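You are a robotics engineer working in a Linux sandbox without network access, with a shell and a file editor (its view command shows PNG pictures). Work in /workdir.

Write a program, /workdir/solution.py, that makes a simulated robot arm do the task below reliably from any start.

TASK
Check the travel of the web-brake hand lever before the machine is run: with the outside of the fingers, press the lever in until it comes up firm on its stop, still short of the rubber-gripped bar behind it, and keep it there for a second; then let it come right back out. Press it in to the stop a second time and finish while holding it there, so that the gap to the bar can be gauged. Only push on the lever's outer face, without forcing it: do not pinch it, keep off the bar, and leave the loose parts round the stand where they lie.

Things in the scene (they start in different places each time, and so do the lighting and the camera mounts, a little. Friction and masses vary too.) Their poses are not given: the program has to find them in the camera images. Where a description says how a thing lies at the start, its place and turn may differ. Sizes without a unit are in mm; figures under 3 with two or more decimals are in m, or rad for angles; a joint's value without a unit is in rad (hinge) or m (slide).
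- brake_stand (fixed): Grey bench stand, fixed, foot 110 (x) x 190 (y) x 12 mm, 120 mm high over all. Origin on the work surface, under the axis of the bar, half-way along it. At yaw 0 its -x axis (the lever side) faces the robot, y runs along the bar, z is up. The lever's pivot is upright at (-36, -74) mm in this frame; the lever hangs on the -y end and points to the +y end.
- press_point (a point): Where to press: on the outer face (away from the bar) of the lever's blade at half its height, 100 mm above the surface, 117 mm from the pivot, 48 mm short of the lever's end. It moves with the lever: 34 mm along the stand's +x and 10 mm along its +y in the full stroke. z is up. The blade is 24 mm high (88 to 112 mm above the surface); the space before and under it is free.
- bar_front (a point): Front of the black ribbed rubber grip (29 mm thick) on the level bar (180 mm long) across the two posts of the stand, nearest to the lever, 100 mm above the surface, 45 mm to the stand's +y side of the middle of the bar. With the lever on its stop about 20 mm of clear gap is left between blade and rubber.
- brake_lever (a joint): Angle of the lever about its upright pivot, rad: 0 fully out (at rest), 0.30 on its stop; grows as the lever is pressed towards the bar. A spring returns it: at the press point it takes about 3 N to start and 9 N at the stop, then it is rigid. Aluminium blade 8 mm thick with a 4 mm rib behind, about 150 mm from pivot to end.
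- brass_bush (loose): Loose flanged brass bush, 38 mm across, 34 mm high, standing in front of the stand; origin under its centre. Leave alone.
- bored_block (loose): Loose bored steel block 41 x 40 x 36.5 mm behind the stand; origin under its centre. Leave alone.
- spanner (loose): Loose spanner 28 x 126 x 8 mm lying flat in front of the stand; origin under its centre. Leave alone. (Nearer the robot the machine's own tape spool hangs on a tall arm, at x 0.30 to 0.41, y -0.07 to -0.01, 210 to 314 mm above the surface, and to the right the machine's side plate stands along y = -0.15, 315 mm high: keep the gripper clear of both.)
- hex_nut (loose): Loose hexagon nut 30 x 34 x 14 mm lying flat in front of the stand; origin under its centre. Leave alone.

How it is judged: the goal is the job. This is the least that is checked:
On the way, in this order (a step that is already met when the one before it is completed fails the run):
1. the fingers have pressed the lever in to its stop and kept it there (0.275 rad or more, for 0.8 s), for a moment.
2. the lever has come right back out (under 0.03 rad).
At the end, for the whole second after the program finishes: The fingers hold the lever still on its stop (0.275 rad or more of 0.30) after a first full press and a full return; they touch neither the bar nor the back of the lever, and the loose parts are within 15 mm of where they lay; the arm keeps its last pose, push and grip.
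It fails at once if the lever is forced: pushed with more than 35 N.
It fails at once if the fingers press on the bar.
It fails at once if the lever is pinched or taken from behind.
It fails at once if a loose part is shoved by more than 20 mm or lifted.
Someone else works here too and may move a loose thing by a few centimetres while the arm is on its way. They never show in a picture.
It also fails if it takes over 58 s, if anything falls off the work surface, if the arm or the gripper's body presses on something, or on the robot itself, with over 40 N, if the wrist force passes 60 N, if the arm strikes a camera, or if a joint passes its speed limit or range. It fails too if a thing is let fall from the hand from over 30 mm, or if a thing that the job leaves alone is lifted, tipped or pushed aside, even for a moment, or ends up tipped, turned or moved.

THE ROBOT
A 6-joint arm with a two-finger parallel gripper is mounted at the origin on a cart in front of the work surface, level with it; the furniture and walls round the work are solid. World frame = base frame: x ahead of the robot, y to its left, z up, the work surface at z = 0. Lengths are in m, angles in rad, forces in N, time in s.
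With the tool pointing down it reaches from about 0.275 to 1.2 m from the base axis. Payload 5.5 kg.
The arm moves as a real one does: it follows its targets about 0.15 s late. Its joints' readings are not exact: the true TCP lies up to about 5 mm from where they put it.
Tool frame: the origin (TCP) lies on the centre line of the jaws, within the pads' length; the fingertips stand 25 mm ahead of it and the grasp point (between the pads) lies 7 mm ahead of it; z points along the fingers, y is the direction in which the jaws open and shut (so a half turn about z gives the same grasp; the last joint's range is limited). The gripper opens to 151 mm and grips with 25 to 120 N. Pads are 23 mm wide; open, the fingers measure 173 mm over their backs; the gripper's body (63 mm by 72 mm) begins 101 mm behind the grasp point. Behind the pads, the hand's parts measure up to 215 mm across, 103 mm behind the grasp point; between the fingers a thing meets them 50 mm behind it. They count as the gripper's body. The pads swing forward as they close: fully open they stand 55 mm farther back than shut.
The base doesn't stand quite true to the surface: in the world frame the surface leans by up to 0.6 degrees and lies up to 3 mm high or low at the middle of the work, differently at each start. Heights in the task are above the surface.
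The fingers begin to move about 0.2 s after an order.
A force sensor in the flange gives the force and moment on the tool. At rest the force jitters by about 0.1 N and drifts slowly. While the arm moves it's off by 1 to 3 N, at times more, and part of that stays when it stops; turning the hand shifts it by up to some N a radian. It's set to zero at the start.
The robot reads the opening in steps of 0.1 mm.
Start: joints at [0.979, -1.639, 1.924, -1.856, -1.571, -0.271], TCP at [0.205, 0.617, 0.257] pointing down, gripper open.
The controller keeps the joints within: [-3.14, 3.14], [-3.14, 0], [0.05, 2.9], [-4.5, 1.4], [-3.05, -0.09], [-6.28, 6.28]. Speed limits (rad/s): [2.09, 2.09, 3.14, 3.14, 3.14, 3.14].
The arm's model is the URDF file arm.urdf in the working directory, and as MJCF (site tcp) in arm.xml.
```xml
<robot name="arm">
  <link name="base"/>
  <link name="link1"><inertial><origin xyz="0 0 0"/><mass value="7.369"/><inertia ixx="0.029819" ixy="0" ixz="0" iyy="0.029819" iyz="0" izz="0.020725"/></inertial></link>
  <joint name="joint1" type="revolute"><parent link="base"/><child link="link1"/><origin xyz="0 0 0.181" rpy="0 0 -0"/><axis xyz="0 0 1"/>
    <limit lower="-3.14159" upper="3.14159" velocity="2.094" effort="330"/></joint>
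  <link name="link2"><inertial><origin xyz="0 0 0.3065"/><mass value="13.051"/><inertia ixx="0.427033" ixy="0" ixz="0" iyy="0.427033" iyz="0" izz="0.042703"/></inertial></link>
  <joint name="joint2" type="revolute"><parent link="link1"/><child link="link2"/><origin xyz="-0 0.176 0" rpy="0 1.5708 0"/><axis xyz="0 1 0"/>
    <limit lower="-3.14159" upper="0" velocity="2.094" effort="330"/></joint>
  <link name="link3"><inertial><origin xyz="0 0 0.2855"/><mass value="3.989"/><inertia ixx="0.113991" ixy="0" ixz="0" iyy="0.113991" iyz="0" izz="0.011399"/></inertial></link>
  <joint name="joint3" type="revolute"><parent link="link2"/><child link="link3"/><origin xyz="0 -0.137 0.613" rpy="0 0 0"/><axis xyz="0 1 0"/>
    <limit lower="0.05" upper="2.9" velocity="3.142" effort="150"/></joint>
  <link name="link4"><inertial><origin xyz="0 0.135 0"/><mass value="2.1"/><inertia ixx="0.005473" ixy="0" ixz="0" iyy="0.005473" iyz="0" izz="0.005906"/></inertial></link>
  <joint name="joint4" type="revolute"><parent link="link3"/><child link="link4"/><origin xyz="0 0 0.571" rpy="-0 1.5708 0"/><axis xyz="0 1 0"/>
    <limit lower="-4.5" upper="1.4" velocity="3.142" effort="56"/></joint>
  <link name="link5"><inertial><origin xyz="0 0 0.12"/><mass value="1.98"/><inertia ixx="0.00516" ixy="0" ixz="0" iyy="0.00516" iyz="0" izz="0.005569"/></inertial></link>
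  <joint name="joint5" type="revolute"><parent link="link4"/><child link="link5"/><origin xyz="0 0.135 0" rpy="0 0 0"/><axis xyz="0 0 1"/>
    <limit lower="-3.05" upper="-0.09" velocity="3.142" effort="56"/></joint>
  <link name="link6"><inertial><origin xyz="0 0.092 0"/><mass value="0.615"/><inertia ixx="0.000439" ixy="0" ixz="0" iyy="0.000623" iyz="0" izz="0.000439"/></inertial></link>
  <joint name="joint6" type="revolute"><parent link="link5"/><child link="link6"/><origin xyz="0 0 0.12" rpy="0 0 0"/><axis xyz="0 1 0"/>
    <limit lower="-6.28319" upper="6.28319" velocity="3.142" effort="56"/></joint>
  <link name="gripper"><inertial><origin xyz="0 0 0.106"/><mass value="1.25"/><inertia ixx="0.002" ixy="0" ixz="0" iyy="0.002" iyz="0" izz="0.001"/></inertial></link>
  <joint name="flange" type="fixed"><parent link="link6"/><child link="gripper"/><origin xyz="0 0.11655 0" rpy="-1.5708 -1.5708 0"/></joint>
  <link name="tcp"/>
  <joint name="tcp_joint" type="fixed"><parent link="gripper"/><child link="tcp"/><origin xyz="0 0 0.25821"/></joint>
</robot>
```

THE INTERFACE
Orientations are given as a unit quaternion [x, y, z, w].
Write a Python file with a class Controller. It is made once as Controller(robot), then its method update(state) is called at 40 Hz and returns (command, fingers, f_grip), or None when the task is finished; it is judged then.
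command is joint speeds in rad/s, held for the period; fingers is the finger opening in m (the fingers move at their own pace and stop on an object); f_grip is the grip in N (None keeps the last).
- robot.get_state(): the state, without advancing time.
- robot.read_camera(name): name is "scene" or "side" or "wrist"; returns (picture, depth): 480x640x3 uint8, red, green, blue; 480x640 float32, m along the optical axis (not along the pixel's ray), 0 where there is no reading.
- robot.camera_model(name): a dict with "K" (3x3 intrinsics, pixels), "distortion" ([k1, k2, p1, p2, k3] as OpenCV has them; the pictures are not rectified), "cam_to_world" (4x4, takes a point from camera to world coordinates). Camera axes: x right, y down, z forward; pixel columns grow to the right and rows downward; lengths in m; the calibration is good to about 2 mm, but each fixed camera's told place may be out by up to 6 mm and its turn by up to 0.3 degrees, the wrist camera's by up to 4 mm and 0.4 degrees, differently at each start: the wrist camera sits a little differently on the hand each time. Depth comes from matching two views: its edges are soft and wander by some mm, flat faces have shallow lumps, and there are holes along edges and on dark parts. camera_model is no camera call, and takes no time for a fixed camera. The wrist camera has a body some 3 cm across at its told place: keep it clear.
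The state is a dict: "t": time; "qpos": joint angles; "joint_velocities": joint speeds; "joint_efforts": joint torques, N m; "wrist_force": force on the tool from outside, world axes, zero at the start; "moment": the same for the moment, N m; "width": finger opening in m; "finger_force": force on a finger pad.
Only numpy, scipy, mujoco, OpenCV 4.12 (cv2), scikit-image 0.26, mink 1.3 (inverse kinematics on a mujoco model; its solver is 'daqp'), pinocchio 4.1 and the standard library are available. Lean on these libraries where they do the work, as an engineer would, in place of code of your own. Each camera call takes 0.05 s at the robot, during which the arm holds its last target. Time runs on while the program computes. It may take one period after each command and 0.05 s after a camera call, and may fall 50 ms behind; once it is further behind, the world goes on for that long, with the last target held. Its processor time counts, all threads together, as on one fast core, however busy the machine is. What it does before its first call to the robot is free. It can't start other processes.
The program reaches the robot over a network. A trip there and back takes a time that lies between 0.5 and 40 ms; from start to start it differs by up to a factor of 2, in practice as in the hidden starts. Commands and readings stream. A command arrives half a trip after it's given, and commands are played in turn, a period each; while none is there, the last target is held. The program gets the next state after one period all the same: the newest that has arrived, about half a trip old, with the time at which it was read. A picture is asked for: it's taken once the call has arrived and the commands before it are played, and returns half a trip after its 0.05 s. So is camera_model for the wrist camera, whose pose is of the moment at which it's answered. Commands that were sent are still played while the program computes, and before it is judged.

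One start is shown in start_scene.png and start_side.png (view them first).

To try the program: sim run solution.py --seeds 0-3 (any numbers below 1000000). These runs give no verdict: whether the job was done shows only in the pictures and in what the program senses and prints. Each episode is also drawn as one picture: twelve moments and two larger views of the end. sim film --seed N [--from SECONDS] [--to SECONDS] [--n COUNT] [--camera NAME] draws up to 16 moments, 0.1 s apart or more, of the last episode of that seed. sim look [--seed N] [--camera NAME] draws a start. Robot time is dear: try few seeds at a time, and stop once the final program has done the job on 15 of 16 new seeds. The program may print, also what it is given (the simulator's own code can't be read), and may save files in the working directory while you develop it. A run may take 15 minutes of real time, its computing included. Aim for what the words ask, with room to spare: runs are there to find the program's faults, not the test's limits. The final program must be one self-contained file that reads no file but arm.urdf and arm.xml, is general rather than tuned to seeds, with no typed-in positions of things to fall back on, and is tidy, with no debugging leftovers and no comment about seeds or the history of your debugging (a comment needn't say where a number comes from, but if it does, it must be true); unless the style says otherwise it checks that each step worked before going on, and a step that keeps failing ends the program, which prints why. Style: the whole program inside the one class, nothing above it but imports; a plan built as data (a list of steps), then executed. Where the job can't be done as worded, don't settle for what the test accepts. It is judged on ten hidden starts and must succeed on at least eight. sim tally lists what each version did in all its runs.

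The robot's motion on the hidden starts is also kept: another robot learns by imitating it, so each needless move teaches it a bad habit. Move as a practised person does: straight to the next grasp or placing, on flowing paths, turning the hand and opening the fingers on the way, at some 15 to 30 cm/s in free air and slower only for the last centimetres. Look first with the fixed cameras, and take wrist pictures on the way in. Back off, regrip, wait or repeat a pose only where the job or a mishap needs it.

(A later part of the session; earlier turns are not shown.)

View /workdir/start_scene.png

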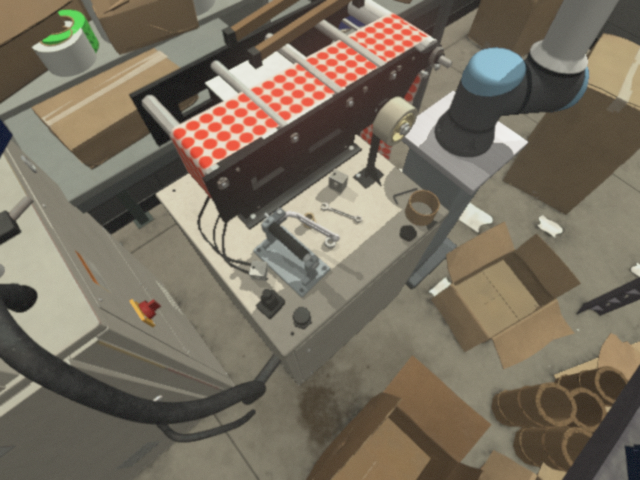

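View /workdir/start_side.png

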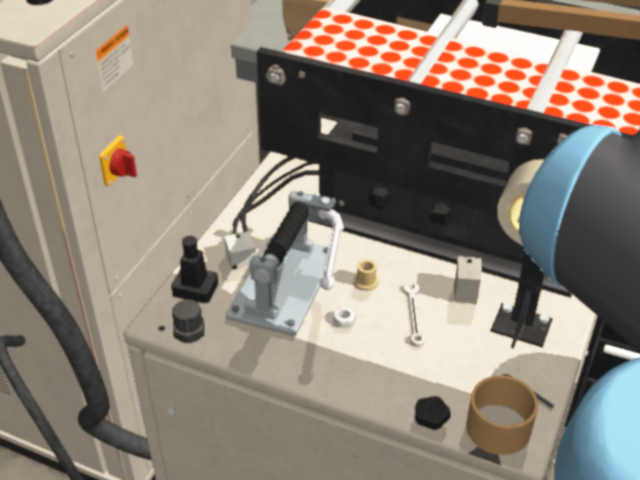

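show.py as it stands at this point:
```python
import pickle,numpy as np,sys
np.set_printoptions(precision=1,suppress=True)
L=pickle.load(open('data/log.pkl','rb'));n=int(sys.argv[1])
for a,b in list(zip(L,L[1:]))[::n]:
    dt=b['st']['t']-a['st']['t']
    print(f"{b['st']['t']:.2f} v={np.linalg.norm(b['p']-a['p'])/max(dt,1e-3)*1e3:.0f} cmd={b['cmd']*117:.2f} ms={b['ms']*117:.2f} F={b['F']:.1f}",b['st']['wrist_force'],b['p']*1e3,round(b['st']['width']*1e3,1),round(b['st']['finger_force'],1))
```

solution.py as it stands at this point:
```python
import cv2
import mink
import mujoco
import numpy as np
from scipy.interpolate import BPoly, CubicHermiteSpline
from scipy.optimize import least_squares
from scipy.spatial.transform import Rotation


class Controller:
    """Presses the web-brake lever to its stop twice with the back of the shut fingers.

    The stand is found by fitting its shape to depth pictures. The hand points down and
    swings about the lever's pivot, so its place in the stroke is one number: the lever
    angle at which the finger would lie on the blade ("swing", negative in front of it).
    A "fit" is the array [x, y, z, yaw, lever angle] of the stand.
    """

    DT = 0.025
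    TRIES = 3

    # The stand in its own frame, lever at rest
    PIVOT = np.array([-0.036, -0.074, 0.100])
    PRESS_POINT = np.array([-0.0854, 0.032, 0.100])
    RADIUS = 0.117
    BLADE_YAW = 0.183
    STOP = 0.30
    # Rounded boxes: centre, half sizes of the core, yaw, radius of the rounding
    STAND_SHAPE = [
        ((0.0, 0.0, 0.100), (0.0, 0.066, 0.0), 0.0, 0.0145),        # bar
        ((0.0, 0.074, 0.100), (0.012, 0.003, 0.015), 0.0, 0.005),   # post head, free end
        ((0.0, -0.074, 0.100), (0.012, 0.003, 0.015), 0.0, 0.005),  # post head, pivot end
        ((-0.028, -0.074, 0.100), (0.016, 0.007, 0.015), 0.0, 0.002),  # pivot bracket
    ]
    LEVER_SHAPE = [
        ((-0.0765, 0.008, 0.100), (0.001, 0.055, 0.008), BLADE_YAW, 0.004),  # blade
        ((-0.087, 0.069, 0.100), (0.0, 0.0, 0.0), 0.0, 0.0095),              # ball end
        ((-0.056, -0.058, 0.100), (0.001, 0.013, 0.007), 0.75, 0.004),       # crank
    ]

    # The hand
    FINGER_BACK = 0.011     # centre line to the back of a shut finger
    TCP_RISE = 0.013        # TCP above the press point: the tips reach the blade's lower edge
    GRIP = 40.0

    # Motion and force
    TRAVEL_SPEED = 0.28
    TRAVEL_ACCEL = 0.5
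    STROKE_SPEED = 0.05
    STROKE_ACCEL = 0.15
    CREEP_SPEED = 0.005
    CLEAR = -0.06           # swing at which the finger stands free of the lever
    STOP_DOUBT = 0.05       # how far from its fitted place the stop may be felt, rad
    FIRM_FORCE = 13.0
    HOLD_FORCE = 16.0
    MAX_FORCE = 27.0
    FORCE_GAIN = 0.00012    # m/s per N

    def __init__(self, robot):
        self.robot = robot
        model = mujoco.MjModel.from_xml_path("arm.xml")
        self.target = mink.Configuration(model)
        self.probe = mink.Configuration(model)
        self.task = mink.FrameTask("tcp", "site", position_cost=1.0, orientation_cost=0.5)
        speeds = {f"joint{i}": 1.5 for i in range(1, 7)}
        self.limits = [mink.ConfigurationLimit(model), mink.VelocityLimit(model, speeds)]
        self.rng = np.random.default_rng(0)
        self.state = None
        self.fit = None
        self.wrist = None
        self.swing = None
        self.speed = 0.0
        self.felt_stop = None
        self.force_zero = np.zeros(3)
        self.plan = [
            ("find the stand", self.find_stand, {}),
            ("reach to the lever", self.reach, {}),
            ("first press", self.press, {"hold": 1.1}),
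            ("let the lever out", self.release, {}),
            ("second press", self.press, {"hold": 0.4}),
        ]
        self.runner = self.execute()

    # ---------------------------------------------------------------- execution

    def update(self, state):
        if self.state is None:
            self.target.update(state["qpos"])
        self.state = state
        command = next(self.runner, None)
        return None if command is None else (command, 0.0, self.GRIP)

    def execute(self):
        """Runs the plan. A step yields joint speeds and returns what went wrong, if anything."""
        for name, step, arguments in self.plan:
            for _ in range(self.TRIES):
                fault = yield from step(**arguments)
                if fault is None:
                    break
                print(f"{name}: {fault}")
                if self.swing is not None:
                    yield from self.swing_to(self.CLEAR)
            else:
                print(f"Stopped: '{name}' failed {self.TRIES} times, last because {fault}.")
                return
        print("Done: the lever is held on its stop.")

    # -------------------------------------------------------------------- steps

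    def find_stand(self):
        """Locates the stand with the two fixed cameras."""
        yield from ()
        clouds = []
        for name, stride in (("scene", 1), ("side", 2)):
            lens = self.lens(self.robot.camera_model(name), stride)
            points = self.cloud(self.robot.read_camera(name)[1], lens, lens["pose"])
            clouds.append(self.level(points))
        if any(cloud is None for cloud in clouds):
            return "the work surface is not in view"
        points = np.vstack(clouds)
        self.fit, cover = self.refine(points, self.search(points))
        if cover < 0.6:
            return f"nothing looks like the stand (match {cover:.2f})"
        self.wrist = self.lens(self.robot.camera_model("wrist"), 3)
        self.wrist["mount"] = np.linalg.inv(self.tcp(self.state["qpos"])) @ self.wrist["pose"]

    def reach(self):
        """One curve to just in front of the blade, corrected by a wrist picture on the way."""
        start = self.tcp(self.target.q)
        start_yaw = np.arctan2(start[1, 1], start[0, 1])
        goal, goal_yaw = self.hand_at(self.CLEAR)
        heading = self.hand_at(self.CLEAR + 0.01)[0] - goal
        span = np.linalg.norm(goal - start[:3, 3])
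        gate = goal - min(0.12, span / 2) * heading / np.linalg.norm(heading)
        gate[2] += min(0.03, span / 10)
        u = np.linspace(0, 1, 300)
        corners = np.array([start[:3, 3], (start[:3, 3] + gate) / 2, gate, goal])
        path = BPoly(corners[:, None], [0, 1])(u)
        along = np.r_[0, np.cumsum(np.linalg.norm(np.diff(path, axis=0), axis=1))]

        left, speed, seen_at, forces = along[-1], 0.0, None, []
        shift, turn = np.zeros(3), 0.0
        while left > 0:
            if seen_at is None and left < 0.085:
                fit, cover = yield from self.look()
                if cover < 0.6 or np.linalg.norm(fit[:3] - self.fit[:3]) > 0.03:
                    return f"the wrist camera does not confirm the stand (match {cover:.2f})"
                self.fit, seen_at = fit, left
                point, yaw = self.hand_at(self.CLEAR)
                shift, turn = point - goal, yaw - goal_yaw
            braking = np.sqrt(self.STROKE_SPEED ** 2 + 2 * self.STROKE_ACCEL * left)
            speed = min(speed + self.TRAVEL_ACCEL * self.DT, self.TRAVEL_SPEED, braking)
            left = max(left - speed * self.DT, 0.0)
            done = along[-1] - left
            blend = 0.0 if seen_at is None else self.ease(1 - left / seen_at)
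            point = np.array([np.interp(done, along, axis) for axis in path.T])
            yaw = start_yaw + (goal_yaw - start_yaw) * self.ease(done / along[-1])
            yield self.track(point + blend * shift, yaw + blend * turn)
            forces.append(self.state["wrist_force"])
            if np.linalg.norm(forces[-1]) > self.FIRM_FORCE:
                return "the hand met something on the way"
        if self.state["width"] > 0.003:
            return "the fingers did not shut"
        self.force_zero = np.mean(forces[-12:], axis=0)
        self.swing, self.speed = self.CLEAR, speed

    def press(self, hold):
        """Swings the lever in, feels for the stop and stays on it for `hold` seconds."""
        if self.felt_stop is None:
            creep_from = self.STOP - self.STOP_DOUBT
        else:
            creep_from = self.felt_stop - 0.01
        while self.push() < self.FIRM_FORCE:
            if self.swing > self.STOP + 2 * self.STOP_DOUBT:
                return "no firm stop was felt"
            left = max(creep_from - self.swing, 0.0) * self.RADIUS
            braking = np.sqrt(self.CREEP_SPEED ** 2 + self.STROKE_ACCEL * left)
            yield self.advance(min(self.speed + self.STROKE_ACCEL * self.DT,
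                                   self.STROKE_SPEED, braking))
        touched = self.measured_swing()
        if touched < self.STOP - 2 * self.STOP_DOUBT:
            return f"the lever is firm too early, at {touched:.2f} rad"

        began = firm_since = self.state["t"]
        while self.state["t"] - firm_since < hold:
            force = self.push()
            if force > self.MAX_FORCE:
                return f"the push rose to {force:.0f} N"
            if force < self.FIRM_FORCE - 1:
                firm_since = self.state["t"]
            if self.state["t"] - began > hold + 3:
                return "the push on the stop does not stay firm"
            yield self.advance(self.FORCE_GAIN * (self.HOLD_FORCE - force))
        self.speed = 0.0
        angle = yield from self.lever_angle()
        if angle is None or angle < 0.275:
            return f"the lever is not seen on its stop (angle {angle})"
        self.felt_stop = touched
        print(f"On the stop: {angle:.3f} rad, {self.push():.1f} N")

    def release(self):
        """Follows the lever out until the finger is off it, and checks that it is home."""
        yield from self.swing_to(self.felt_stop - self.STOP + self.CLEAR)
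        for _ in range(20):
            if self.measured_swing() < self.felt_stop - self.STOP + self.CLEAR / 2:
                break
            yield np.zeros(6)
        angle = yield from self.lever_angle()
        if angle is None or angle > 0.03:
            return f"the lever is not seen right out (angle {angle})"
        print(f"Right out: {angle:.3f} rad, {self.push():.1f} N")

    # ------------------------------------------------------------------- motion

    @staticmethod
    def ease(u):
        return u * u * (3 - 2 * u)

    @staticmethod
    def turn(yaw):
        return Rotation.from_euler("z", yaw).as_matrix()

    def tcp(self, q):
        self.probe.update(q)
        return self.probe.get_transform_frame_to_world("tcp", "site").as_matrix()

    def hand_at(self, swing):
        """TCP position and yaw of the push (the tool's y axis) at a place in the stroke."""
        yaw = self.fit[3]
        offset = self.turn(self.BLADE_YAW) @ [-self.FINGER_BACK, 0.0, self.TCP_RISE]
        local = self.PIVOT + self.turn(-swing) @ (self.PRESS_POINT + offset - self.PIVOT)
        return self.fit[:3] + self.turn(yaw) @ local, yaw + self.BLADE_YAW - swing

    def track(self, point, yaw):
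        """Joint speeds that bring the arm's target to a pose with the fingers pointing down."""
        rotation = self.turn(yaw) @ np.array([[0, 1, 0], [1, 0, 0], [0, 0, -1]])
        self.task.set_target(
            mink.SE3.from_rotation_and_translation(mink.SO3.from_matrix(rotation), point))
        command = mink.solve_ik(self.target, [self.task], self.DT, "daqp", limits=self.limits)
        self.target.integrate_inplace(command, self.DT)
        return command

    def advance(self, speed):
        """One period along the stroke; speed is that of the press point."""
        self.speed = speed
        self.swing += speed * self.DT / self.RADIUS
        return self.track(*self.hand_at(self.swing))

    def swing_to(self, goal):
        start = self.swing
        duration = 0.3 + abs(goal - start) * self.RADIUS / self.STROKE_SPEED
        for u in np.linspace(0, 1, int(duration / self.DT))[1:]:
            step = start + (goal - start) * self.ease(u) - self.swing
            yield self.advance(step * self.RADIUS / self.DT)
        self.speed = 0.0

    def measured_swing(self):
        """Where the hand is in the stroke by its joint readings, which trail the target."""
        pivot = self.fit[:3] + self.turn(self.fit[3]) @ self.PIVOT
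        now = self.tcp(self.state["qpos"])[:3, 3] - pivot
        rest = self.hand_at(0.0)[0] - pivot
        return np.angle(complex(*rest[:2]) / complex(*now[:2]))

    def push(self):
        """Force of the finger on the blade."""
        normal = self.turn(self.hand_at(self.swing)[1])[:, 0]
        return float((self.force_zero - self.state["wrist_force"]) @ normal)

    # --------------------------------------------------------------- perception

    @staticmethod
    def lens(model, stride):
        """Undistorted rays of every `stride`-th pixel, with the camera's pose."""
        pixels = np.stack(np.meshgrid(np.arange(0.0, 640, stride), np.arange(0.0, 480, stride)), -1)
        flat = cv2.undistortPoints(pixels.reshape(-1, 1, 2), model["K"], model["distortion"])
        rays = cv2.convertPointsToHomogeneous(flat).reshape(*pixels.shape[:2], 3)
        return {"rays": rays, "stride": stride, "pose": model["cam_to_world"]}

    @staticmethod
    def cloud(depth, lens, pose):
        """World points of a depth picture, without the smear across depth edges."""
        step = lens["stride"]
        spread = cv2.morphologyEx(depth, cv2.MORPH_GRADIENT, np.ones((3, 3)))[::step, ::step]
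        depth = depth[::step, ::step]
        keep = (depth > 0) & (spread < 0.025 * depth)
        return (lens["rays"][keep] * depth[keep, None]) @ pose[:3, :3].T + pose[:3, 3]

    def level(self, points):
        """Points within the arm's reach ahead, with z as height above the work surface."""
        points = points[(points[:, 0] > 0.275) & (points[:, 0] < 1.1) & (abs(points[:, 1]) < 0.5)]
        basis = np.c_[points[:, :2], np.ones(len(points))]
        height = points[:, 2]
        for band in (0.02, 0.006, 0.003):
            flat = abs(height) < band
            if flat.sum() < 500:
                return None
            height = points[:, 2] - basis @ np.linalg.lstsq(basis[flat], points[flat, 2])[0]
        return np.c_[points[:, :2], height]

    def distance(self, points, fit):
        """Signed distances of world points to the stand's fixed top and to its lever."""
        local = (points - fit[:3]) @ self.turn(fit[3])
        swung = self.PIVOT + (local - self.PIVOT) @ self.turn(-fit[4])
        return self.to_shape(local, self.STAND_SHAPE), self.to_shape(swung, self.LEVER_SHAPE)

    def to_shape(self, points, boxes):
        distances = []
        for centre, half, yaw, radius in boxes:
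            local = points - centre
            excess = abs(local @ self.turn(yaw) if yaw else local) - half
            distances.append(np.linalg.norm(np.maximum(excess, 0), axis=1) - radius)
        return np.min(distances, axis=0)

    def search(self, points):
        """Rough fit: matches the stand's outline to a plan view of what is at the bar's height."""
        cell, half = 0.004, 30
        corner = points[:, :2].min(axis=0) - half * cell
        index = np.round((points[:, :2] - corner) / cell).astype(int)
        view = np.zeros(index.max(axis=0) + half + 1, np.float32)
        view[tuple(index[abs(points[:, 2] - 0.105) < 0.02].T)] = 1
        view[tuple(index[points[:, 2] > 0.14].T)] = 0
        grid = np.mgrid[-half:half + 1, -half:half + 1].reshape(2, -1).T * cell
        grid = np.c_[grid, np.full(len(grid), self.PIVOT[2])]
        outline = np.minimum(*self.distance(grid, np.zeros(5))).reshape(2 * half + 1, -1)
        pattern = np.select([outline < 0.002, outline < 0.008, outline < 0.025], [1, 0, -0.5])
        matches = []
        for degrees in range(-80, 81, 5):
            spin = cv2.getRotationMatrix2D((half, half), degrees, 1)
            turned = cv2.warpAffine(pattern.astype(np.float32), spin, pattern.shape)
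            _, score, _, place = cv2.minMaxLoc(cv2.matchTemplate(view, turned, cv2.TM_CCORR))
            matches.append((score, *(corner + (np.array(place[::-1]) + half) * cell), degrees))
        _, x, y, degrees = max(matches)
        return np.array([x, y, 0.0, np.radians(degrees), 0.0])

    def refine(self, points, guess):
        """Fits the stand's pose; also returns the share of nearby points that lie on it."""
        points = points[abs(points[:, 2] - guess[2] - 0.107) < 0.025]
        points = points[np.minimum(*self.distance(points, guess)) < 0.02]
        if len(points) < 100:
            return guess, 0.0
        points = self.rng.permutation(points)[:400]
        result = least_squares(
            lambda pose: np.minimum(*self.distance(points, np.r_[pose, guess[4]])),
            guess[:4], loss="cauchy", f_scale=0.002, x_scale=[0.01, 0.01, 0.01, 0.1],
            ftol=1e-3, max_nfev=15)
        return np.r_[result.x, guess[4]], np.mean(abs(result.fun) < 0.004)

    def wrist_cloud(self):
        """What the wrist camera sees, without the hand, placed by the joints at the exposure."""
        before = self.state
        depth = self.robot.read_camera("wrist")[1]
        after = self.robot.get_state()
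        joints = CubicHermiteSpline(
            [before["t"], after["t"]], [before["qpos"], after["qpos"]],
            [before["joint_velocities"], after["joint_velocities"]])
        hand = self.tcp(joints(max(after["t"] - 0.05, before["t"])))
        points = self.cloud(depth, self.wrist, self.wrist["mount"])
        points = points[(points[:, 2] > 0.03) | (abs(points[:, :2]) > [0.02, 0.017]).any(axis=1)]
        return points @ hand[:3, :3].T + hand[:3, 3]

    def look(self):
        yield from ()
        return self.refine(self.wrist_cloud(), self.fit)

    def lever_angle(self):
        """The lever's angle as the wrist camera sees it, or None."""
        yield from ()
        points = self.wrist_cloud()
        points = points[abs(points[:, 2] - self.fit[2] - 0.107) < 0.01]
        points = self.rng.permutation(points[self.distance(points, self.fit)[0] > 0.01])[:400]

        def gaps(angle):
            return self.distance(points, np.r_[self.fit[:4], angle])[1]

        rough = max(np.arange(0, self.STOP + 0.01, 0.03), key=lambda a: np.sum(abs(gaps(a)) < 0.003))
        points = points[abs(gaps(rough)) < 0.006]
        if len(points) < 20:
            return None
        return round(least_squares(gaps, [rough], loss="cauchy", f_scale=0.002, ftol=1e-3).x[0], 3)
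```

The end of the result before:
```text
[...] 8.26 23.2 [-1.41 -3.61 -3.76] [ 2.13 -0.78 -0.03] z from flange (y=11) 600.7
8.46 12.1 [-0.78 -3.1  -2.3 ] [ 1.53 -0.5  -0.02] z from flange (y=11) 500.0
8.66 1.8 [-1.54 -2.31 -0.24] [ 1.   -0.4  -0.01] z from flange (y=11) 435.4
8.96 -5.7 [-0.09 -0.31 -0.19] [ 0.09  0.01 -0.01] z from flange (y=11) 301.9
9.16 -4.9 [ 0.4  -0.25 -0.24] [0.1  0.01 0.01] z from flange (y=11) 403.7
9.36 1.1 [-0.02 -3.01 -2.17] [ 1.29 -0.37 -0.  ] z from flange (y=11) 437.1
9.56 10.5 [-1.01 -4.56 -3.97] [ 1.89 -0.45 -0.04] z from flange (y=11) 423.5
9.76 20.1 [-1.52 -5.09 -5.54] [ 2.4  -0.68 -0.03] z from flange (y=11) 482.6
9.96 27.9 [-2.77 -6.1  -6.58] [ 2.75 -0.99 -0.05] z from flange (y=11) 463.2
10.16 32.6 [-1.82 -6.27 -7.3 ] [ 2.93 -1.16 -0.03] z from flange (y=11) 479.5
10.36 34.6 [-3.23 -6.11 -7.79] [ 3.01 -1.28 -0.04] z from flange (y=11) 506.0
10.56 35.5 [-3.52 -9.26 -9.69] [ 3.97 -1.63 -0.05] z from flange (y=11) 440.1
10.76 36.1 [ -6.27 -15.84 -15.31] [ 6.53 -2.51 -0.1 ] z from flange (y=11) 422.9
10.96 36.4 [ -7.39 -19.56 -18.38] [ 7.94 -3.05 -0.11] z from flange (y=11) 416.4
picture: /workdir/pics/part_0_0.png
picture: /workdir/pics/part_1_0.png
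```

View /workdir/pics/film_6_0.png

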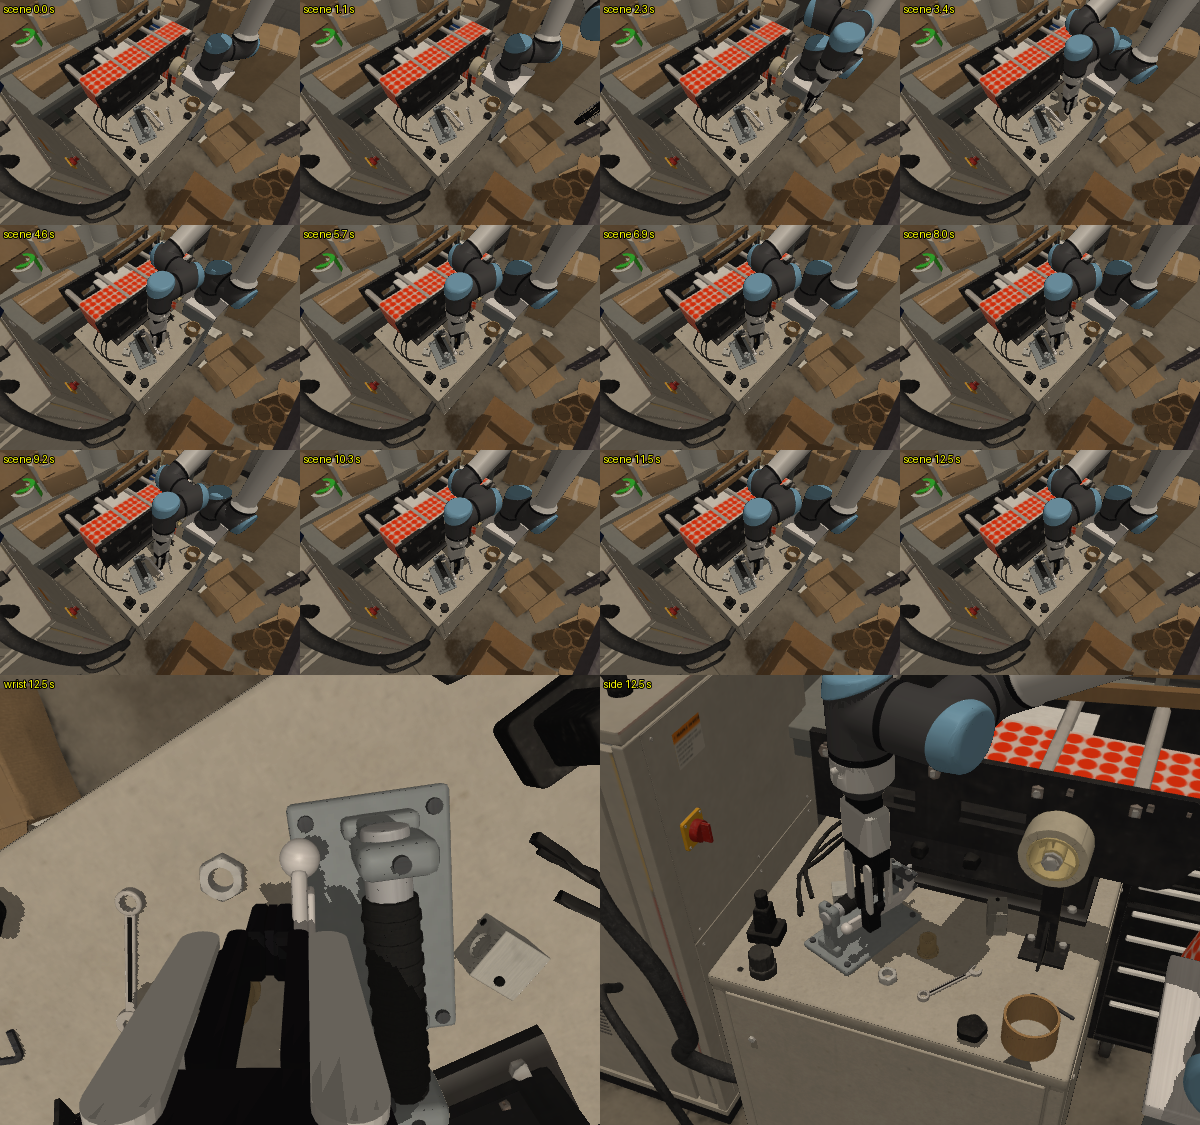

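```bash
cd /workdir; python3 - <<'E'
s=open('solution.py').read()
def rep(a,b):
    global s
    assert s.count(a)==1,a
    s=s.replace(a,b)
def between(a,b,new):
    global s
    i=s.index(a);j=s.index(b);s=s[:i]+new+s[j:]
between("    CREEP_SPEED =","    def __init__",'''    CREEP_SPEED = 0.004
    LOOK_DISTANCE = 0.07    # path left when the wrist picture is taken
    STANDOFF = 0.07         # swing in front of the fitted blade at which the reach ends
    LIFT_OFF = 0.04         # swing in front of the felt blade at which the lever is free
    STOP_DOUBT = 0.05       # how far from its expected swing the stop may be felt
    TOUCH_FORCE = 1.0
    FIRM_FORCE = 11.0       # more than the spring gives
    HOLD_FORCE = 15.0
    MAX_FORCE = 28.0
    PUSH_GAIN = 0.00015     # m/s per N short of the holding force
    DRAG_GAIN = 0.00005     # m/s per N of friction along the blade's face

''')
rep('''        self.felt_stop = None
        self.force_zero = np.zeros(3)
''','''        self.home = None            # swing at which the finger first touched the lever
        self.stop = None            # swing at which it came up firm
        self.relief = np.zeros(3)   # how far the hand has given way to friction
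''')
rep('''                if self.swing is not None:
                    yield from self.swing_to(self.CLEAR)
''','''                yield from self.back_off()
''')
rep('''        yield from ()
        clouds = []
''','''        clouds = []
''')
between("        self.fit, cover = self.refine(points, self.search","    def reach",'''        fit, cover = self.refine(points, self.search(points))
        if cover < 0.5:
            return f"nothing looks like the stand (match {cover:.2f})"
        self.fit = fit
        self.wrist = self.lens(self.robot.camera_model("wrist"), 3)
        self.wrist["mount"] = np.linalg.inv(self.tcp(self.state["qpos"])) @ self.wrist["pose"]
        yield np.zeros(6)

''')
between("        start = self.tcp(self.target.q)","    # ------------------------------------------------------------------- motion",'''        start, start_yaw = self.target_pose()
        goal, goal_yaw = self.hand_at(-self.STANDOFF)
        heading = self.hand_at(0.0)[0] - goal
        span = np.linalg.norm(goal - start)
        gate = goal - min(0.12, span / 2) * heading / np.linalg.norm(heading)
        gate[2] += min(0.03, span / 10)
        corners = np.array([start, (start + gate) / 2, gate, goal])
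        path = BPoly(corners[:, None], [0, 1])(np.linspace(0, 1, 300))
        along = np.r_[0, np.cumsum(np.linalg.norm(np.diff(path, axis=0), axis=1))]

        left, speed, seen_at = along[-1], 0.0, None
        shift, turn = np.zeros(3), 0.0
        while left > 0:
            if seen_at is None and left < self.LOOK_DISTANCE:
                fit, cover = self.refine(self.wrist_cloud(), self.fit)
                if cover < 0.6 or np.linalg.norm(fit[:3] - self.fit[:3]) > 0.03:
                    return f"the wrist camera does not confirm the stand (match {cover:.2f})"
                self.fit, seen_at = fit, left
                point, yaw = self.hand_at(-self.STANDOFF)
                shift, turn = point - goal, yaw - goal_yaw
            braking = np.sqrt(self.STROKE_SPEED ** 2 + 2 * self.BRAKING * left)
            speed = min(speed + self.TRAVEL_ACCEL * self.DT, self.TRAVEL_SPEED, braking)
            left = max(left - speed * self.DT, 0.0)
            done = along[-1] - left
            blend = 0.0 if seen_at is None else self.ease(1 - left / seen_at)
            point = np.array([np.interp(done, along, axis) for axis in path.T])
            yaw = start_yaw + (goal_yaw - start_yaw) * self.ease(done / along[-1])
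            yield self.track(point + blend * shift, yaw + blend * turn)
            if np.linalg.norm(self.state["wrist_force"]) > self.FIRM_FORCE:
                return "the hand met something on the way"
        if self.state["width"] > 0.003:
            return "the fingers did not shut"
        self.swing, self.speed = -self.STANDOFF, speed

    def press(self, hold):
        """Swings the lever in, feels for the stop and stays on it for `hold` seconds."""
        while self.push() < self.FIRM_FORCE:
            if self.home is None and self.push() > self.TOUCH_FORCE:
                self.home = self.measured_swing()
            if self.home is None and self.measured_swing() > 2 * self.STOP_DOUBT:
                return "the finger did not meet the lever"
            expected = self.stop or (self.home or 0.0) + self.STOP
            if self.swing > expected + self.STOP_DOUBT:
                return "no firm stop was felt"
            if self.overloaded():
                return "the hand is caught on something"
            left = max((expected - self.swing) * self.RADIUS - 0.001, 0.0)
            braking = np.sqrt(self.CREEP_SPEED ** 2 + self.BRAKING * left)
            yield self.advance(min(self.speed + self.BRAKING * self.DT, self.STROKE_SPEED, braking))
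        firm_at = self.measured_swing()
        if self.home is None or firm_at - self.home < self.STOP - self.STOP_DOUBT:
            return "the lever came up firm before its full travel"

        began = firm_since = self.state["t"]
        while self.state["t"] - firm_since < hold:
            if self.overloaded():
                return "the push on the stop grew too hard"
            if self.push() < self.FIRM_FORCE:
                firm_since = self.state["t"]
            if self.state["t"] - began > hold + 3:
                return "the push on the stop does not stay firm"
            yield self.advance(self.PUSH_GAIN * (self.HOLD_FORCE - self.push()))
        angle = self.lever_angle()
        if not angle >= 0.275:
            return f"the lever is not seen on its stop (angle {angle:.3f} rad)"
        self.stop = firm_at
        print(f"On the stop: seen at {angle:.3f} rad, felt travel {firm_at - self.home:.3f} rad, "
              f"push {self.push():.1f} N")

    def release(self):
        """Follows the lever out until the finger is off it, and checks that it is right out."""
        yield from self.swing_to(self.home - self.LIFT_OFF)
        began = self.state["t"]
        while self.push() > self.TOUCH_FORCE or self.measured_swing() > self.home - self.LIFT_OFF / 2:
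            if self.state["t"] - began > 1.0:
                return "the finger has not come off the lever"
            yield np.zeros(6)
        angle = self.lever_angle()
        if not angle < 0.03:
            return f"the lever is not seen right out (angle {angle:.3f} rad)"
        print(f"Right out: seen at {angle:.3f} rad")

    def back_off(self):
        """After a fault: off the lever, or up and back if the hand was still on its way."""
        if self.swing is not None:
            yield from self.swing_to(min(self.home or 0.0, 0.0) - self.STANDOFF)
        elif self.fit is not None:
            start, yaw = self.target_pose()
            away = self.turn(yaw) @ [-0.03, 0.0, 0.03]
            for u in np.linspace(0, 1, 30):
                yield self.track(start + away * self.ease(u), yaw)

''')
rep("    STROKE_ACCEL = 0.15\n","    BRAKING = 0.18\n")
rep('''    def hand_at(self''','''    def target_pose(self):
        pose = self.tcp(self.target.q)
        return pose[:3, 3], np.arctan2(pose[1, 1], pose[0, 1])

    def hand_at(self''')
between("    def advance","    def swing_to",'''    def advance(self, speed):
        """One period along the stroke at a speed of the press point.

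        The arm flexes under the push and drags the finger over the blade, so the hand
        gives way to any force along the face.
        """
        self.speed = speed
        self.swing += speed * self.DT / self.RADIUS
        point, yaw = self.hand_at(self.swing)
        if self.push() > self.TOUCH_FORCE:
            normal = self.turn(yaw)[:, 0]
            force = self.state["wrist_force"]
            self.relief += self.DRAG_GAIN * self.DT * (force - (force @ normal) * normal)
        return self.track(point + self.relief, yaw)

''')
between("    def push","    # --------------------------------------------------------------- perception",'''    def push(self):
        """Force on the blade. With one finger loaded, the pad reading shows half of it."""
        return 2 * self.state["finger_force"]

    def overloaded(self):
        return np.linalg.norm(self.state["wrist_force"]) > self.MAX_FORCE

''')
between("    def look(self)","    def lever_angle","")
rep('''sees it, or None."""
        yield from ()
''','''sees it; nan if it is not in view."""
''')
rep('''            return None
        return round(least_squares(gaps, [rough], loss="cauchy", f_scale=0.002, ftol=1e-3).x[0], 3)''','''            return np.nan
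        return least_squares(gaps, [rough], loss="cauchy", f_scale=0.002, ftol=1e-3).x[0]''')
open('solution.py','w').write(s)
E
sed -i 's/,s.force_zero)/,s.home,s.relief*1e3, "spring",max(l["F"] for l in s.log if s.stop-.04<l["ms"]<s.stop-.012), "Fend",st["wrist_force"].round(1))/' tail.txt
cat solution.py tail.txt > dbg.py; sim run dbg.py --seeds 1; python3 show.py 3 | tail -n +36
```

```text
seed 1: ran (11.7 s)
  peaks (forces smoothed over 0.04 s; joint_speed as a share of its limit): {'wrist_N': 18.41, 'joint_speed': 0.32}
  printed:
    cover 0.8425
    cover 0.9875
    On the stop: seen at 0.291 rad, felt travel 0.306 rad, push 14.3 N
    Right out: seen at -0.017 rad
    On the stop: seen at 0.291 rad, felt travel 0.307 rad, push 16.0 N
    Done: the lever is held on its stop.
    [ 0.67911653  0.02666312 -0.00097939  0.05104381  0.        ] [0.67386419 0.01819916 0.00247799 0.05771925 0.        ] 0.022923269276050543 [0.05511283 0.74676369 1.2144289 ] spring 9.690169327659532 Fend [-15.2   3.2   7.9]
seed 1 drawn, picture: /workdir/pics/film_7_1.png
1 run
2.85 v=227 cmd=nan ms=nan F=nan [2.  1.7 0.2] [468.6  90.3 149.1] -0.0 0.0
2.92 v=214 cmd=nan ms=nan F=nan [1.1 1.9 0.1] [479.1  78.4 145.2] -0.0 0.0
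3.00 v=200 cmd=nan ms=nan F=nan [ 0.9  1.7 -0.2] [489.5  67.7 141.3] 0.0 0.0
3.17 v=99 cmd=nan ms=nan F=nan [ 2.6  1.4 -0.4] [509.3  51.1 134. ] 0.0 0.0
3.24 v=94 cmd=nan ms=nan F=nan [ 0.8  3.4 -0.7] [514.4  47.5 132. ] -0.0 0.0
3.32 v=123 cmd=nan ms=nan F=nan [0.8 2.8 0.1] [521.5  43.2 129.7] -0.0 0.0
3.39 v=127 cmd=nan ms=nan F=nan [1.6 1.8 0.1] [529.5  38.7 127.2] -0.0 0.0
3.47 v=117 cmd=nan ms=nan F=nan [1.9 2.1 0.2] [537.5  35.1 124.8] 0.0 0.0
3.54 v=102 cmd=nan ms=nan F=nan [ 1.4  2.3 -1.1] [544.9  33.1 122.6] 0.0 0.0
3.62 v=90 cmd=nan ms=nan F=nan [ 2.2  1.8 -0.8] [551.7  32.4 120.7] -0.0 0.0
3.69 v=78 cmd=nan ms=nan F=nan [ 1.5  2.  -0.8] [557.5  33.  119. ] -0.0 0.0
3.77 v=69 cmd=-4.44 ms=-15.18 F=0.0 [ 1.7  3.3 -1. ] [562.5  34.5 117.5] 0.0 0.0
3.84 v=56 cmd=-0.69 ms=-11.13 F=0.0 [ 1.4  2.7 -0.3] [566.4  36.4 116.4] 0.0 0.0
3.92 v=52 cmd=3.06 ms=-7.34 F=0.0 [ 1.2  2.6 -0.3] [569.8  38.4 115.9] 0.0 0.0
3.99 v=52 cmd=6.81 ms=-3.58 F=0.0 [ 0.6  2.2 -0.3] [573.   40.6 115.6] 0.0 0.0
4.07 v=51 cmd=10.56 ms=0.18 F=0.0 [ 1.7  3.  -0.2] [576.3  42.7 115.5] 0.0 0.0
4.14 v=47 cmd=14.31 ms=3.82 F=3.4 [-1.7  1.   1.7] [579.4  44.7 115.4] -0.0 1.7
4.22 v=51 cmd=18.06 ms=7.45 F=4.3 [-3.2  1.   2.6] [582.6  46.6 115.4] -0.0 2.2
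4.29 v=51 cmd=21.81 ms=11.16 F=5.1 [-4.1  2.6  3.9] [585.9  48.5 115.4] -0.0 2.5
4.37 v=52 cmd=25.50 ms=14.87 F=5.9 [-4.9  2.6  4.7] [589.2  50.3 115.3] -0.0 2.9
4.44 v=51 cmd=28.72 ms=18.58 F=6.6 [-5.7  3.   4.9] [592.7  52.1 115.3] -0.0 3.3
4.52 v=50 cmd=31.42 ms=22.23 F=7.4 [-6.2  4.3  5.2] [596.1  53.6 115.3] -0.0 3.7
4.59 v=45 cmd=33.59 ms=25.62 F=8.0 [-7.4  4.6  5.7] [599.3  55.  115.3] -0.0 4.0
4.67 v=39 cmd=35.23 ms=28.60 F=8.5 [-7.5  5.2  5.3] [602.1  56.2 115.2] -0.0 4.3
4.74 v=32 cmd=36.34 ms=31.11 F=8.9 [-7.4  5.8  5.7] [604.6  57.1 115.2] -0.0 4.5
4.82 v=25 cmd=36.87 ms=33.12 F=9.3 [-7.9  6.   5.8] [606.5  57.8 115.2] -0.0 4.6
4.89 v=18 cmd=37.17 ms=34.61 F=9.4 [-8.3  5.7  6. ] [608.   58.3 115.2] -0.0 4.7
4.97 v=11 cmd=37.47 ms=35.56 F=9.5 [-8.6  5.1  5.4] [608.9  58.6 115.2] -0.0 4.8
5.04 v=7 cmd=37.77 ms=36.14 F=9.6 [-8.7  5.7  5.8] [609.5  58.8 115.2] -0.0 4.8
5.12 v=5 cmd=38.07 ms=36.52 F=9.6 [-8.5  5.6  5.6] [609.9  58.9 115.2] -0.0 4.8
5.19 v=4 cmd=38.37 ms=36.85 F=9.6 [-8.7  5.6  5.7] [610.2  59.  115.2] -0.0 4.8
5.27 v=5 cmd=38.67 ms=37.16 F=9.6 [-8.7  6.   5.1] [610.5  59.1 115.2] -0.0 4.8
5.34 v=3 cmd=38.97 ms=37.43 F=9.7 [-8.8  5.6  5. ] [610.8  59.2 115.2] -0.0 4.8
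5.42 v=4 cmd=39.27 ms=37.73 F=9.7 [-8.7  5.3  4.8] [611.1  59.3 115.3] -0.0 4.8
5.49 v=4 cmd=39.57 ms=38.03 F=9.7 [-8.8  5.1  4.6] [611.3  59.4 115.3] -0.0 4.9
5.57 v=5 cmd=39.87 ms=38.32 F=9.7 [-8.6  5.3  4.7] [611.6  59.4 115.3] -0.0 4.9
5.64 v=2 cmd=40.09 ms=38.53 F=11.7 [-11.1   4.6   5.5] [611.8  59.5 115.2] -0.0 5.8
5.72 v=3 cmd=40.11 ms=38.70 F=13.8 [-13.5   4.1   7.1] [612.   59.6 115.2] -0.0 6.9
5.79 v=2 cmd=40.11 ms=38.82 F=15.5 [-15.    3.5   8.4] [612.1  59.6 115.2] 0.0 7.7
5.87 v=1 cmd=40.10 ms=38.86 F=16.2 [-15.4   3.3   8.9] [612.2  59.7 115.2] 0.0 8.1
5.94 v=0 cmd=40.08 ms=38.88 F=16.3 [-16.    3.2   8.8] [612.2  59.7 115.2] 0.0 8.2
6.02 v=0 cmd=40.07 ms=38.87 F=16.1 [-15.7   3.2   8.2] [612.2  59.7 115.2] 0.0 8.1
6.09 v=1 cmd=40.06 ms=38.87 F=15.8 [-15.5   3.1   7.7] [612.2  59.7 115.2] 0.0 7.9
6.17 v=0 cmd=40.05 ms=38.85 F=15.6 [-15.3   2.8   7.3] [612.1  59.7 115.2] 0.0 7.8
6.24 v=1 cmd=40.04 ms=38.85 F=15.4 [-15.    2.8   7. ] [612.1  59.7 115.3] 0.0 7.7
6.32 v=0 cmd=40.04 ms=38.83 F=15.1 [-15.    2.8   6.4] [612.1  59.7 115.3] 0.0 7.6
6.39 v=1 cmd=40.04 ms=38.81 F=14.9 [-14.8   2.8   6.2] [612.1  59.7 115.3] 0.0 7.5
6.47 v=0 cmd=40.04 ms=38.82 F=14.8 [-14.6   2.9   5.8] [612.1  59.7 115.3] 0.0 7.4
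6.54 v=0 cmd=40.05 ms=38.80 F=14.6 [-14.6   2.7   5.5] [612.1  59.7 115.3] -0.0 7.3
6.62 v=1 cmd=40.05 ms=38.79 F=14.5 [-14.3   2.6   5.3] [612.1  59.7 115.3] -0.0 7.3
6.69 v=1 cmd=40.06 ms=38.79 F=14.4 [-14.2   2.7   5.2] [612.1  59.7 115.3] -0.0 7.2
6.77 v=1 cmd=40.00 ms=38.77 F=14.3 [-14.1   2.5   4.9] [612.1  59.7 115.3] -0.0 7.2
6.93 v=1 cmd=39.08 ms=38.79 F=14.2 [-14.    2.6   4.4] [612.1  59.7 115.3] -0.0 7.1
7.01 v=1 cmd=37.21 ms=38.73 F=13.5 [-13.    2.3   4. ] [612.   59.7 115.3] -0.0 6.7
7.08 v=7 cmd=34.53 ms=38.36 F=8.8 [-8.2  2.5  0.6] [611.7  59.5 115.4] -0.0 4.4
7.16 v=20 cmd=31.22 ms=37.25 F=8.4 [-7.8  2.5 -1. ] [610.6  59.2 115.4] -0.0 4.2
7.23 v=31 cmd=27.42 ms=35.24 F=7.8 [-6.5  1.2 -1.3] [608.6  58.6 115.5] -0.0 3.9
7.31 v=40 cmd=23.31 ms=32.52 F=7.2 [-6.3  0.7 -1.1] [605.9  57.7 115.5] -0.0 3.6
7.38 v=48 cmd=19.03 ms=29.22 F=6.4 [-5.3 -0.5 -2. ] [602.7  56.5 115.5] -0.0 3.2
7.46 v=53 cmd=14.76 ms=25.49 F=5.6 [-4.1 -0.9 -2.5] [599.1  55.1 115.6] -0.0 2.8
7.53 v=56 cmd=10.64 ms=21.48 F=4.7 [-3.1 -1.8 -3.9] [595.3  53.5 115.6] -0.0 2.4
7.61 v=56 cmd=6.85 ms=17.40 F=4.1 [-2.3 -1.1 -3.5] [591.5  51.7 115.7] -0.0 2.1
7.68 v=54 cmd=3.53 ms=13.40 F=3.5 [-1.3 -1.7 -1.7] [587.8  49.9 115.8] -0.0 1.8
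7.76 v=51 cmd=0.86 ms=9.56 F=3.0 [-0.6 -1.3 -0.5] [584.3  48.  115.9] -0.0 1.5
7.83 v=46 cmd=-1.02 ms=6.08 F=2.5 [-1.1  0.1 -1. ] [581.2  46.2 115.9] -0.0 1.3
7.91 v=38 cmd=-1.93 ms=3.09 F=2.1 [-0.3 -0.2 -0.9] [578.6  44.6 116. ] -0.0 1.1
7.98 v=26 cmd=-2.00 ms=0.97 F=0.0 [2.1 1.8 0.8] [576.7  43.4 116.2] -0.0 0.0
8.16 v=11 cmd=-1.66 ms=-1.40 F=0.0 [2.2 2.8 0.2] [574.7  42.1 116.2] -0.0 0.0
8.23 v=2 cmd=-0.31 ms=-1.61 F=0.0 [2.  2.9 0. ] [574.5  41.9 116.2] 0.0 0.0
8.31 v=5 cmd=2.05 ms=-1.45 F=0.0 [1.6 2.6 0.4] [574.6  42.1 116.2] -0.0 0.0
8.38 v=14 cmd=5.43 ms=-0.68 F=0.0 [1.4 2.3 0.6] [575.3  42.5 116.2] -0.0 0.0
8.46 v=27 cmd=9.18 ms=0.98 F=0.0 [ 1.1  2.1 -0.1] [576.7  43.4 116.2] 0.0 0.0
8.53 v=36 cmd=12.93 ms=3.50 F=3.3 [-2.5  0.3  0.9] [578.9  44.8 116.2] -0.0 1.6
8.61 v=46 cmd=16.68 ms=6.59 F=4.1 [-3.   2.2  2.3] [581.6  46.5 116.1] -0.0 2.0
8.68 v=49 cmd=20.43 ms=10.11 F=4.9 [-3.7  1.9  2.9] [584.8  48.3 116.1] -0.0 2.4
8.76 v=51 cmd=24.18 ms=13.73 F=5.6 [-4.4  2.8  3.6] [588.   50.1 116.1] -0.0 2.8
8.83 v=50 cmd=27.69 ms=17.40 F=6.4 [-5.7  2.9  4.6] [591.4  51.9 116. ] -0.0 3.2
8.91 v=51 cmd=30.69 ms=21.08 F=7.1 [-7.1  3.5  4.3] [594.8  53.5 116. ] -0.0 3.6
8.98 v=48 cmd=33.16 ms=24.63 F=7.8 [-7.1  4.8  4.9] [598.2  55.  116. ] -0.0 3.9
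9.06 v=43 cmd=35.11 ms=27.86 F=8.4 [-6.8  5.1  5.3] [601.3  56.2 116. ] -0.0 4.2
9.13 v=36 cmd=36.52 ms=30.63 F=8.9 [-8.1  5.4  6. ] [604.   57.3 115.9] -0.0 4.4
9.21 v=30 cmd=37.39 ms=32.92 F=9.2 [-8.2  6.   6.4] [606.2  58.1 115.9] -0.0 4.6
9.28 v=22 cmd=37.75 ms=34.70 F=9.5 [-8.6  6.7  5.4] [608.   58.7 115.9] -0.0 4.7
9.36 v=15 cmd=38.05 ms=35.94 F=9.6 [-8.8  6.   5.6] [609.2  59.1 115.9] -0.0 4.8
9.43 v=9 cmd=38.35 ms=36.70 F=9.7 [-8.7  5.9  5.2] [609.9  59.3 115.9] -0.0 4.8
9.51 v=6 cmd=38.65 ms=37.17 F=9.7 [-8.7  5.6  5.2] [610.4  59.4 115.9] -0.0 4.8
9.58 v=5 cmd=38.95 ms=37.54 F=9.7 [-8.9  5.9  5.3] [610.8  59.6 115.9] -0.0 4.9
9.66 v=4 cmd=39.25 ms=37.84 F=9.7 [-8.9  5.5  5.3] [611.1  59.7 115.9] -0.0 4.9
9.73 v=4 cmd=39.55 ms=38.14 F=9.8 [-8.7  5.7  5.2] [611.4  59.8 116. ] -0.0 4.9
9.81 v=4 cmd=39.85 ms=38.43 F=9.8 [-9.2  5.3  5. ] [611.7  59.8 116. ] -0.0 4.9
9.88 v=2 cmd=40.06 ms=38.66 F=11.7 [-11.2   4.9   5.8] [611.9  59.9 115.9] -0.0 5.8
9.96 v=2 cmd=40.08 ms=38.81 F=13.8 [-13.5   4.2   7.2] [612.   60.  115.9] 0.0 6.9
10.03 v=2 cmd=40.08 ms=38.93 F=15.5 [-14.9   3.9   8.3] [612.1  60.  115.9] 0.0 7.7
10.11 v=1 cmd=40.07 ms=38.99 F=16.1 [-15.8   3.7   9. ] [612.2  60.1 115.9] 0.0 8.1
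10.18 v=0 cmd=40.06 ms=39.00 F=16.3 [-15.5   3.6   8.7] [612.2  60.1 115.9] 0.0 8.1
10.26 v=0 cmd=40.04 ms=39.01 F=16.1 [-15.3   3.5   8.1] [612.2  60.1 115.9] 0.0 8.1
```

```bash
cd /workdir; python3 - <<'E'
s=open('solution.py').read()
for a,b in (("FIRM_FORCE = 11.0       # more","FIRM_FORCE = 12.5       # well over what"),("well over what than the","well over what the"),("HOLD_FORCE = 15.0","HOLD_FORCE = 16.0"),
("expected = self.stop or (self.home or 0.0) + self.STOP","expected = (self.home or 0.0) + self.STOP if self.stop is None else self.stop"),
("self.RADIUS - 0.001, 0.0)","self.RADIUS - self.CREEP_LENGTH, 0.0)"),
("    CREEP_SPEED = 0.004\n","    CREEP_SPEED = 0.004\n    CREEP_LENGTH = 0.0005   # the target is down to a creep this far before the expected stop\n"),
("""        while self.push() > self.TOUCH_FORCE or self.measured_swing() > self.home - self.LIFT_OFF / 2:
""","""        clear = self.home - self.LIFT_OFF / 2
        while self.push() > self.TOUCH_FORCE or self.measured_swing() > clear:
"""),
("""        rough = max(np.arange(0, self.STOP + 0.01, 0.03), key=lambda a: np.sum(abs(gaps(a)) < 0.003))
""","""        angles = np.linspace(0, self.STOP, 11)
        rough = max(angles, key=lambda angle: np.sum(abs(gaps(angle)) < 0.003))
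""")):
    assert s.count(a)==1,a
    s=s.replace(a,b)
open('solution.py','w').write(s)
E
cat solution.py tail.txt > dbg.py; sim run dbg.py --seeds 2-7
```

```text
seed 2: ran (11.12 s)
  peaks (forces smoothed over 0.04 s; joint_speed as a share of its limit): {'wrist_N': 21.95, 'joint_speed': 0.3}
  printed:
    cover 0.77
    cover 0.99
    On the stop: seen at 0.288 rad, felt travel 0.296 rad, push 14.5 N
    Right out: seen at -0.018 rad
    On the stop: seen at 0.289 rad, felt travel 0.294 rad, push 16.2 N
    Done: the lever is held on its stop.
    [ 0.66877698 -0.01586214 -0.00201095 -0.41542908  0.        ] [ 0.67109972 -0.02684166  0.00165127 -0.40218764  0.        ] 0.00047894116243559057 [-0.5975411  -1.04007359  1.40046099] spring 8.1734798848629 Fend [-18.1   0.8  11.1]
seed 3: ran (11.25 s)
  peaks (forces smoothed over 0.04 s; joint_speed as a share of its limit): {'wrist_N': 21.8, 'joint_speed': 0.31}
  printed:
    cover 0.8875
    cover 0.995
    On the stop: seen at 0.291 rad, felt travel 0.305 rad, push 14.5 N
    Right out: seen at -0.021 rad
    On the stop: seen at 0.292 rad, felt travel 0.305 rad, push 16.6 N
    Done: the lever is held on its stop.
    [ 0.66643592  0.01496185 -0.00096525 -0.08011906  0.        ] [ 0.66644987  0.00826117  0.00131728 -0.09616401  0.        ] 0.0015444079300471984 [-0.06397548 -0.33598133  1.65989898] spring 9.058873392641544 Fend [-17.2   1.1  11.8]
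seed 4: ran (11.48 s, 0.05 s of it while the program computed)
  peaks (forces smoothed over 0.04 s; joint_speed as a share of its limit): {'wrist_N': 19.73, 'joint_speed': 0.28}
  printed:
    cover 0.89
    cover 0.9975
    On the stop: seen at 0.294 rad, felt travel 0.307 rad, push 15.0 N
    Right out: seen at -0.014 rad
    On the stop: seen at 0.294 rad, felt travel 0.306 rad, push 16.4 N
    Done: the lever is held on its stop.
    [ 0.7098318   0.00095235 -0.00113228 -0.41974577  0.        ] [ 0.70803658  0.00191004  0.00221799 -0.40688267  0.        ] 0.005040462748082438 [-0.19392778 -0.32427223  1.19600562] spring 8.497869148850441 Fend [-15.8   5.7   8.9]
seed 5: ran (11.49 s)
  peaks (forces smoothed over 0.04 s; joint_speed as a share of its limit): {'wrist_N': 20.34, 'joint_speed': 0.29}
  printed:
    cover 0.8575
    cover 0.995
    On the stop: seen at 0.303 rad, felt travel 0.308 rad, push 14.8 N
    Right out: seen at -0.011 rad
    On the stop: seen at 0.300 rad, felt travel 0.307 rad, push 16.3 N
    Done: the lever is held on its stop.
    [ 0.69821546  0.02558902 -0.00161651 -0.2549236   0.        ] [ 0.69674204  0.02144156  0.00082678 -0.27882945  0.        ] 0.0012750381777214101 [-0.21161407 -0.51733395  1.44127621] spring 8.455116748809814 Fend [-15.4   3.1   9.9]
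seed 6: ran (14.01 s)
  peaks (forces smoothed over 0.04 s; joint_speed as a share of its limit): {'wrist_N': 20.48, 'joint_speed': 0.32}
  printed:
    cover 0.835
    cover 0.6225
    reach to the lever: the wrist camera does not confirm the stand (match 0.62)
    cover 0.59
    reach to the lever: the wrist camera does not confirm the stand (match 0.59)
    cover 0.9925
    On the stop: seen at 0.290 rad, felt travel 0.306 rad, push 14.8 N
    Right out: seen at -0.017 rad
    On the stop: seen at 0.292 rad, felt travel 0.305 rad, push 16.6 N
    Done: the lever is held on its stop.
    [ 0.65826726 -0.01040521 -0.00094488 -0.1333039   0.        ] [ 0.65482301 -0.01729551  0.00695399 -0.16225338  0.        ] -0.009159802295560935 [-0.19410147 -0.69711721  1.30703444] spring 8.381329094991088 Fend [-17.8   0.4   9.6]
seed 7: ran (12.0 s)
  peaks (forces smoothed over 0.04 s; joint_speed as a share of its limit): {'wrist_N': 20.56, 'joint_speed': 0.3}
  printed:
    cover 0.885
    cover 0.965
    On the stop: seen at 0.312 rad, felt travel 0.320 rad, push 15.1 N
    Right out: seen at -0.020 rad
    On the stop: seen at 0.313 rad, felt travel 0.318 rad, push 16.2 N
    Done: the lever is held on its stop.
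    [ 0.67406706 -0.00155489 -0.00136639 -0.37632573  0.        ] [ 0.67557204 -0.00171445  0.00673685 -0.36749358  0.        ] 0.011636718113960156 [-0.50378051 -0.88605229  1.39051116] spring 7.721310993656516 Fend [-16.8   2.8   9.8]
seed 2 drawn, picture: /workdir/pics/film_13_2.png
seed 3 drawn, picture: /workdir/pics/film_13_3.png
seed 4 drawn, picture: /workdir/pics/film_13_4.png
seed 5 drawn, picture: /workdir/pics/film_13_5.png
seed 6 drawn, picture: /workdir/pics/film_13_6.png
seed 7 drawn, picture: /workdir/pics/film_13_7.png
6 run
```

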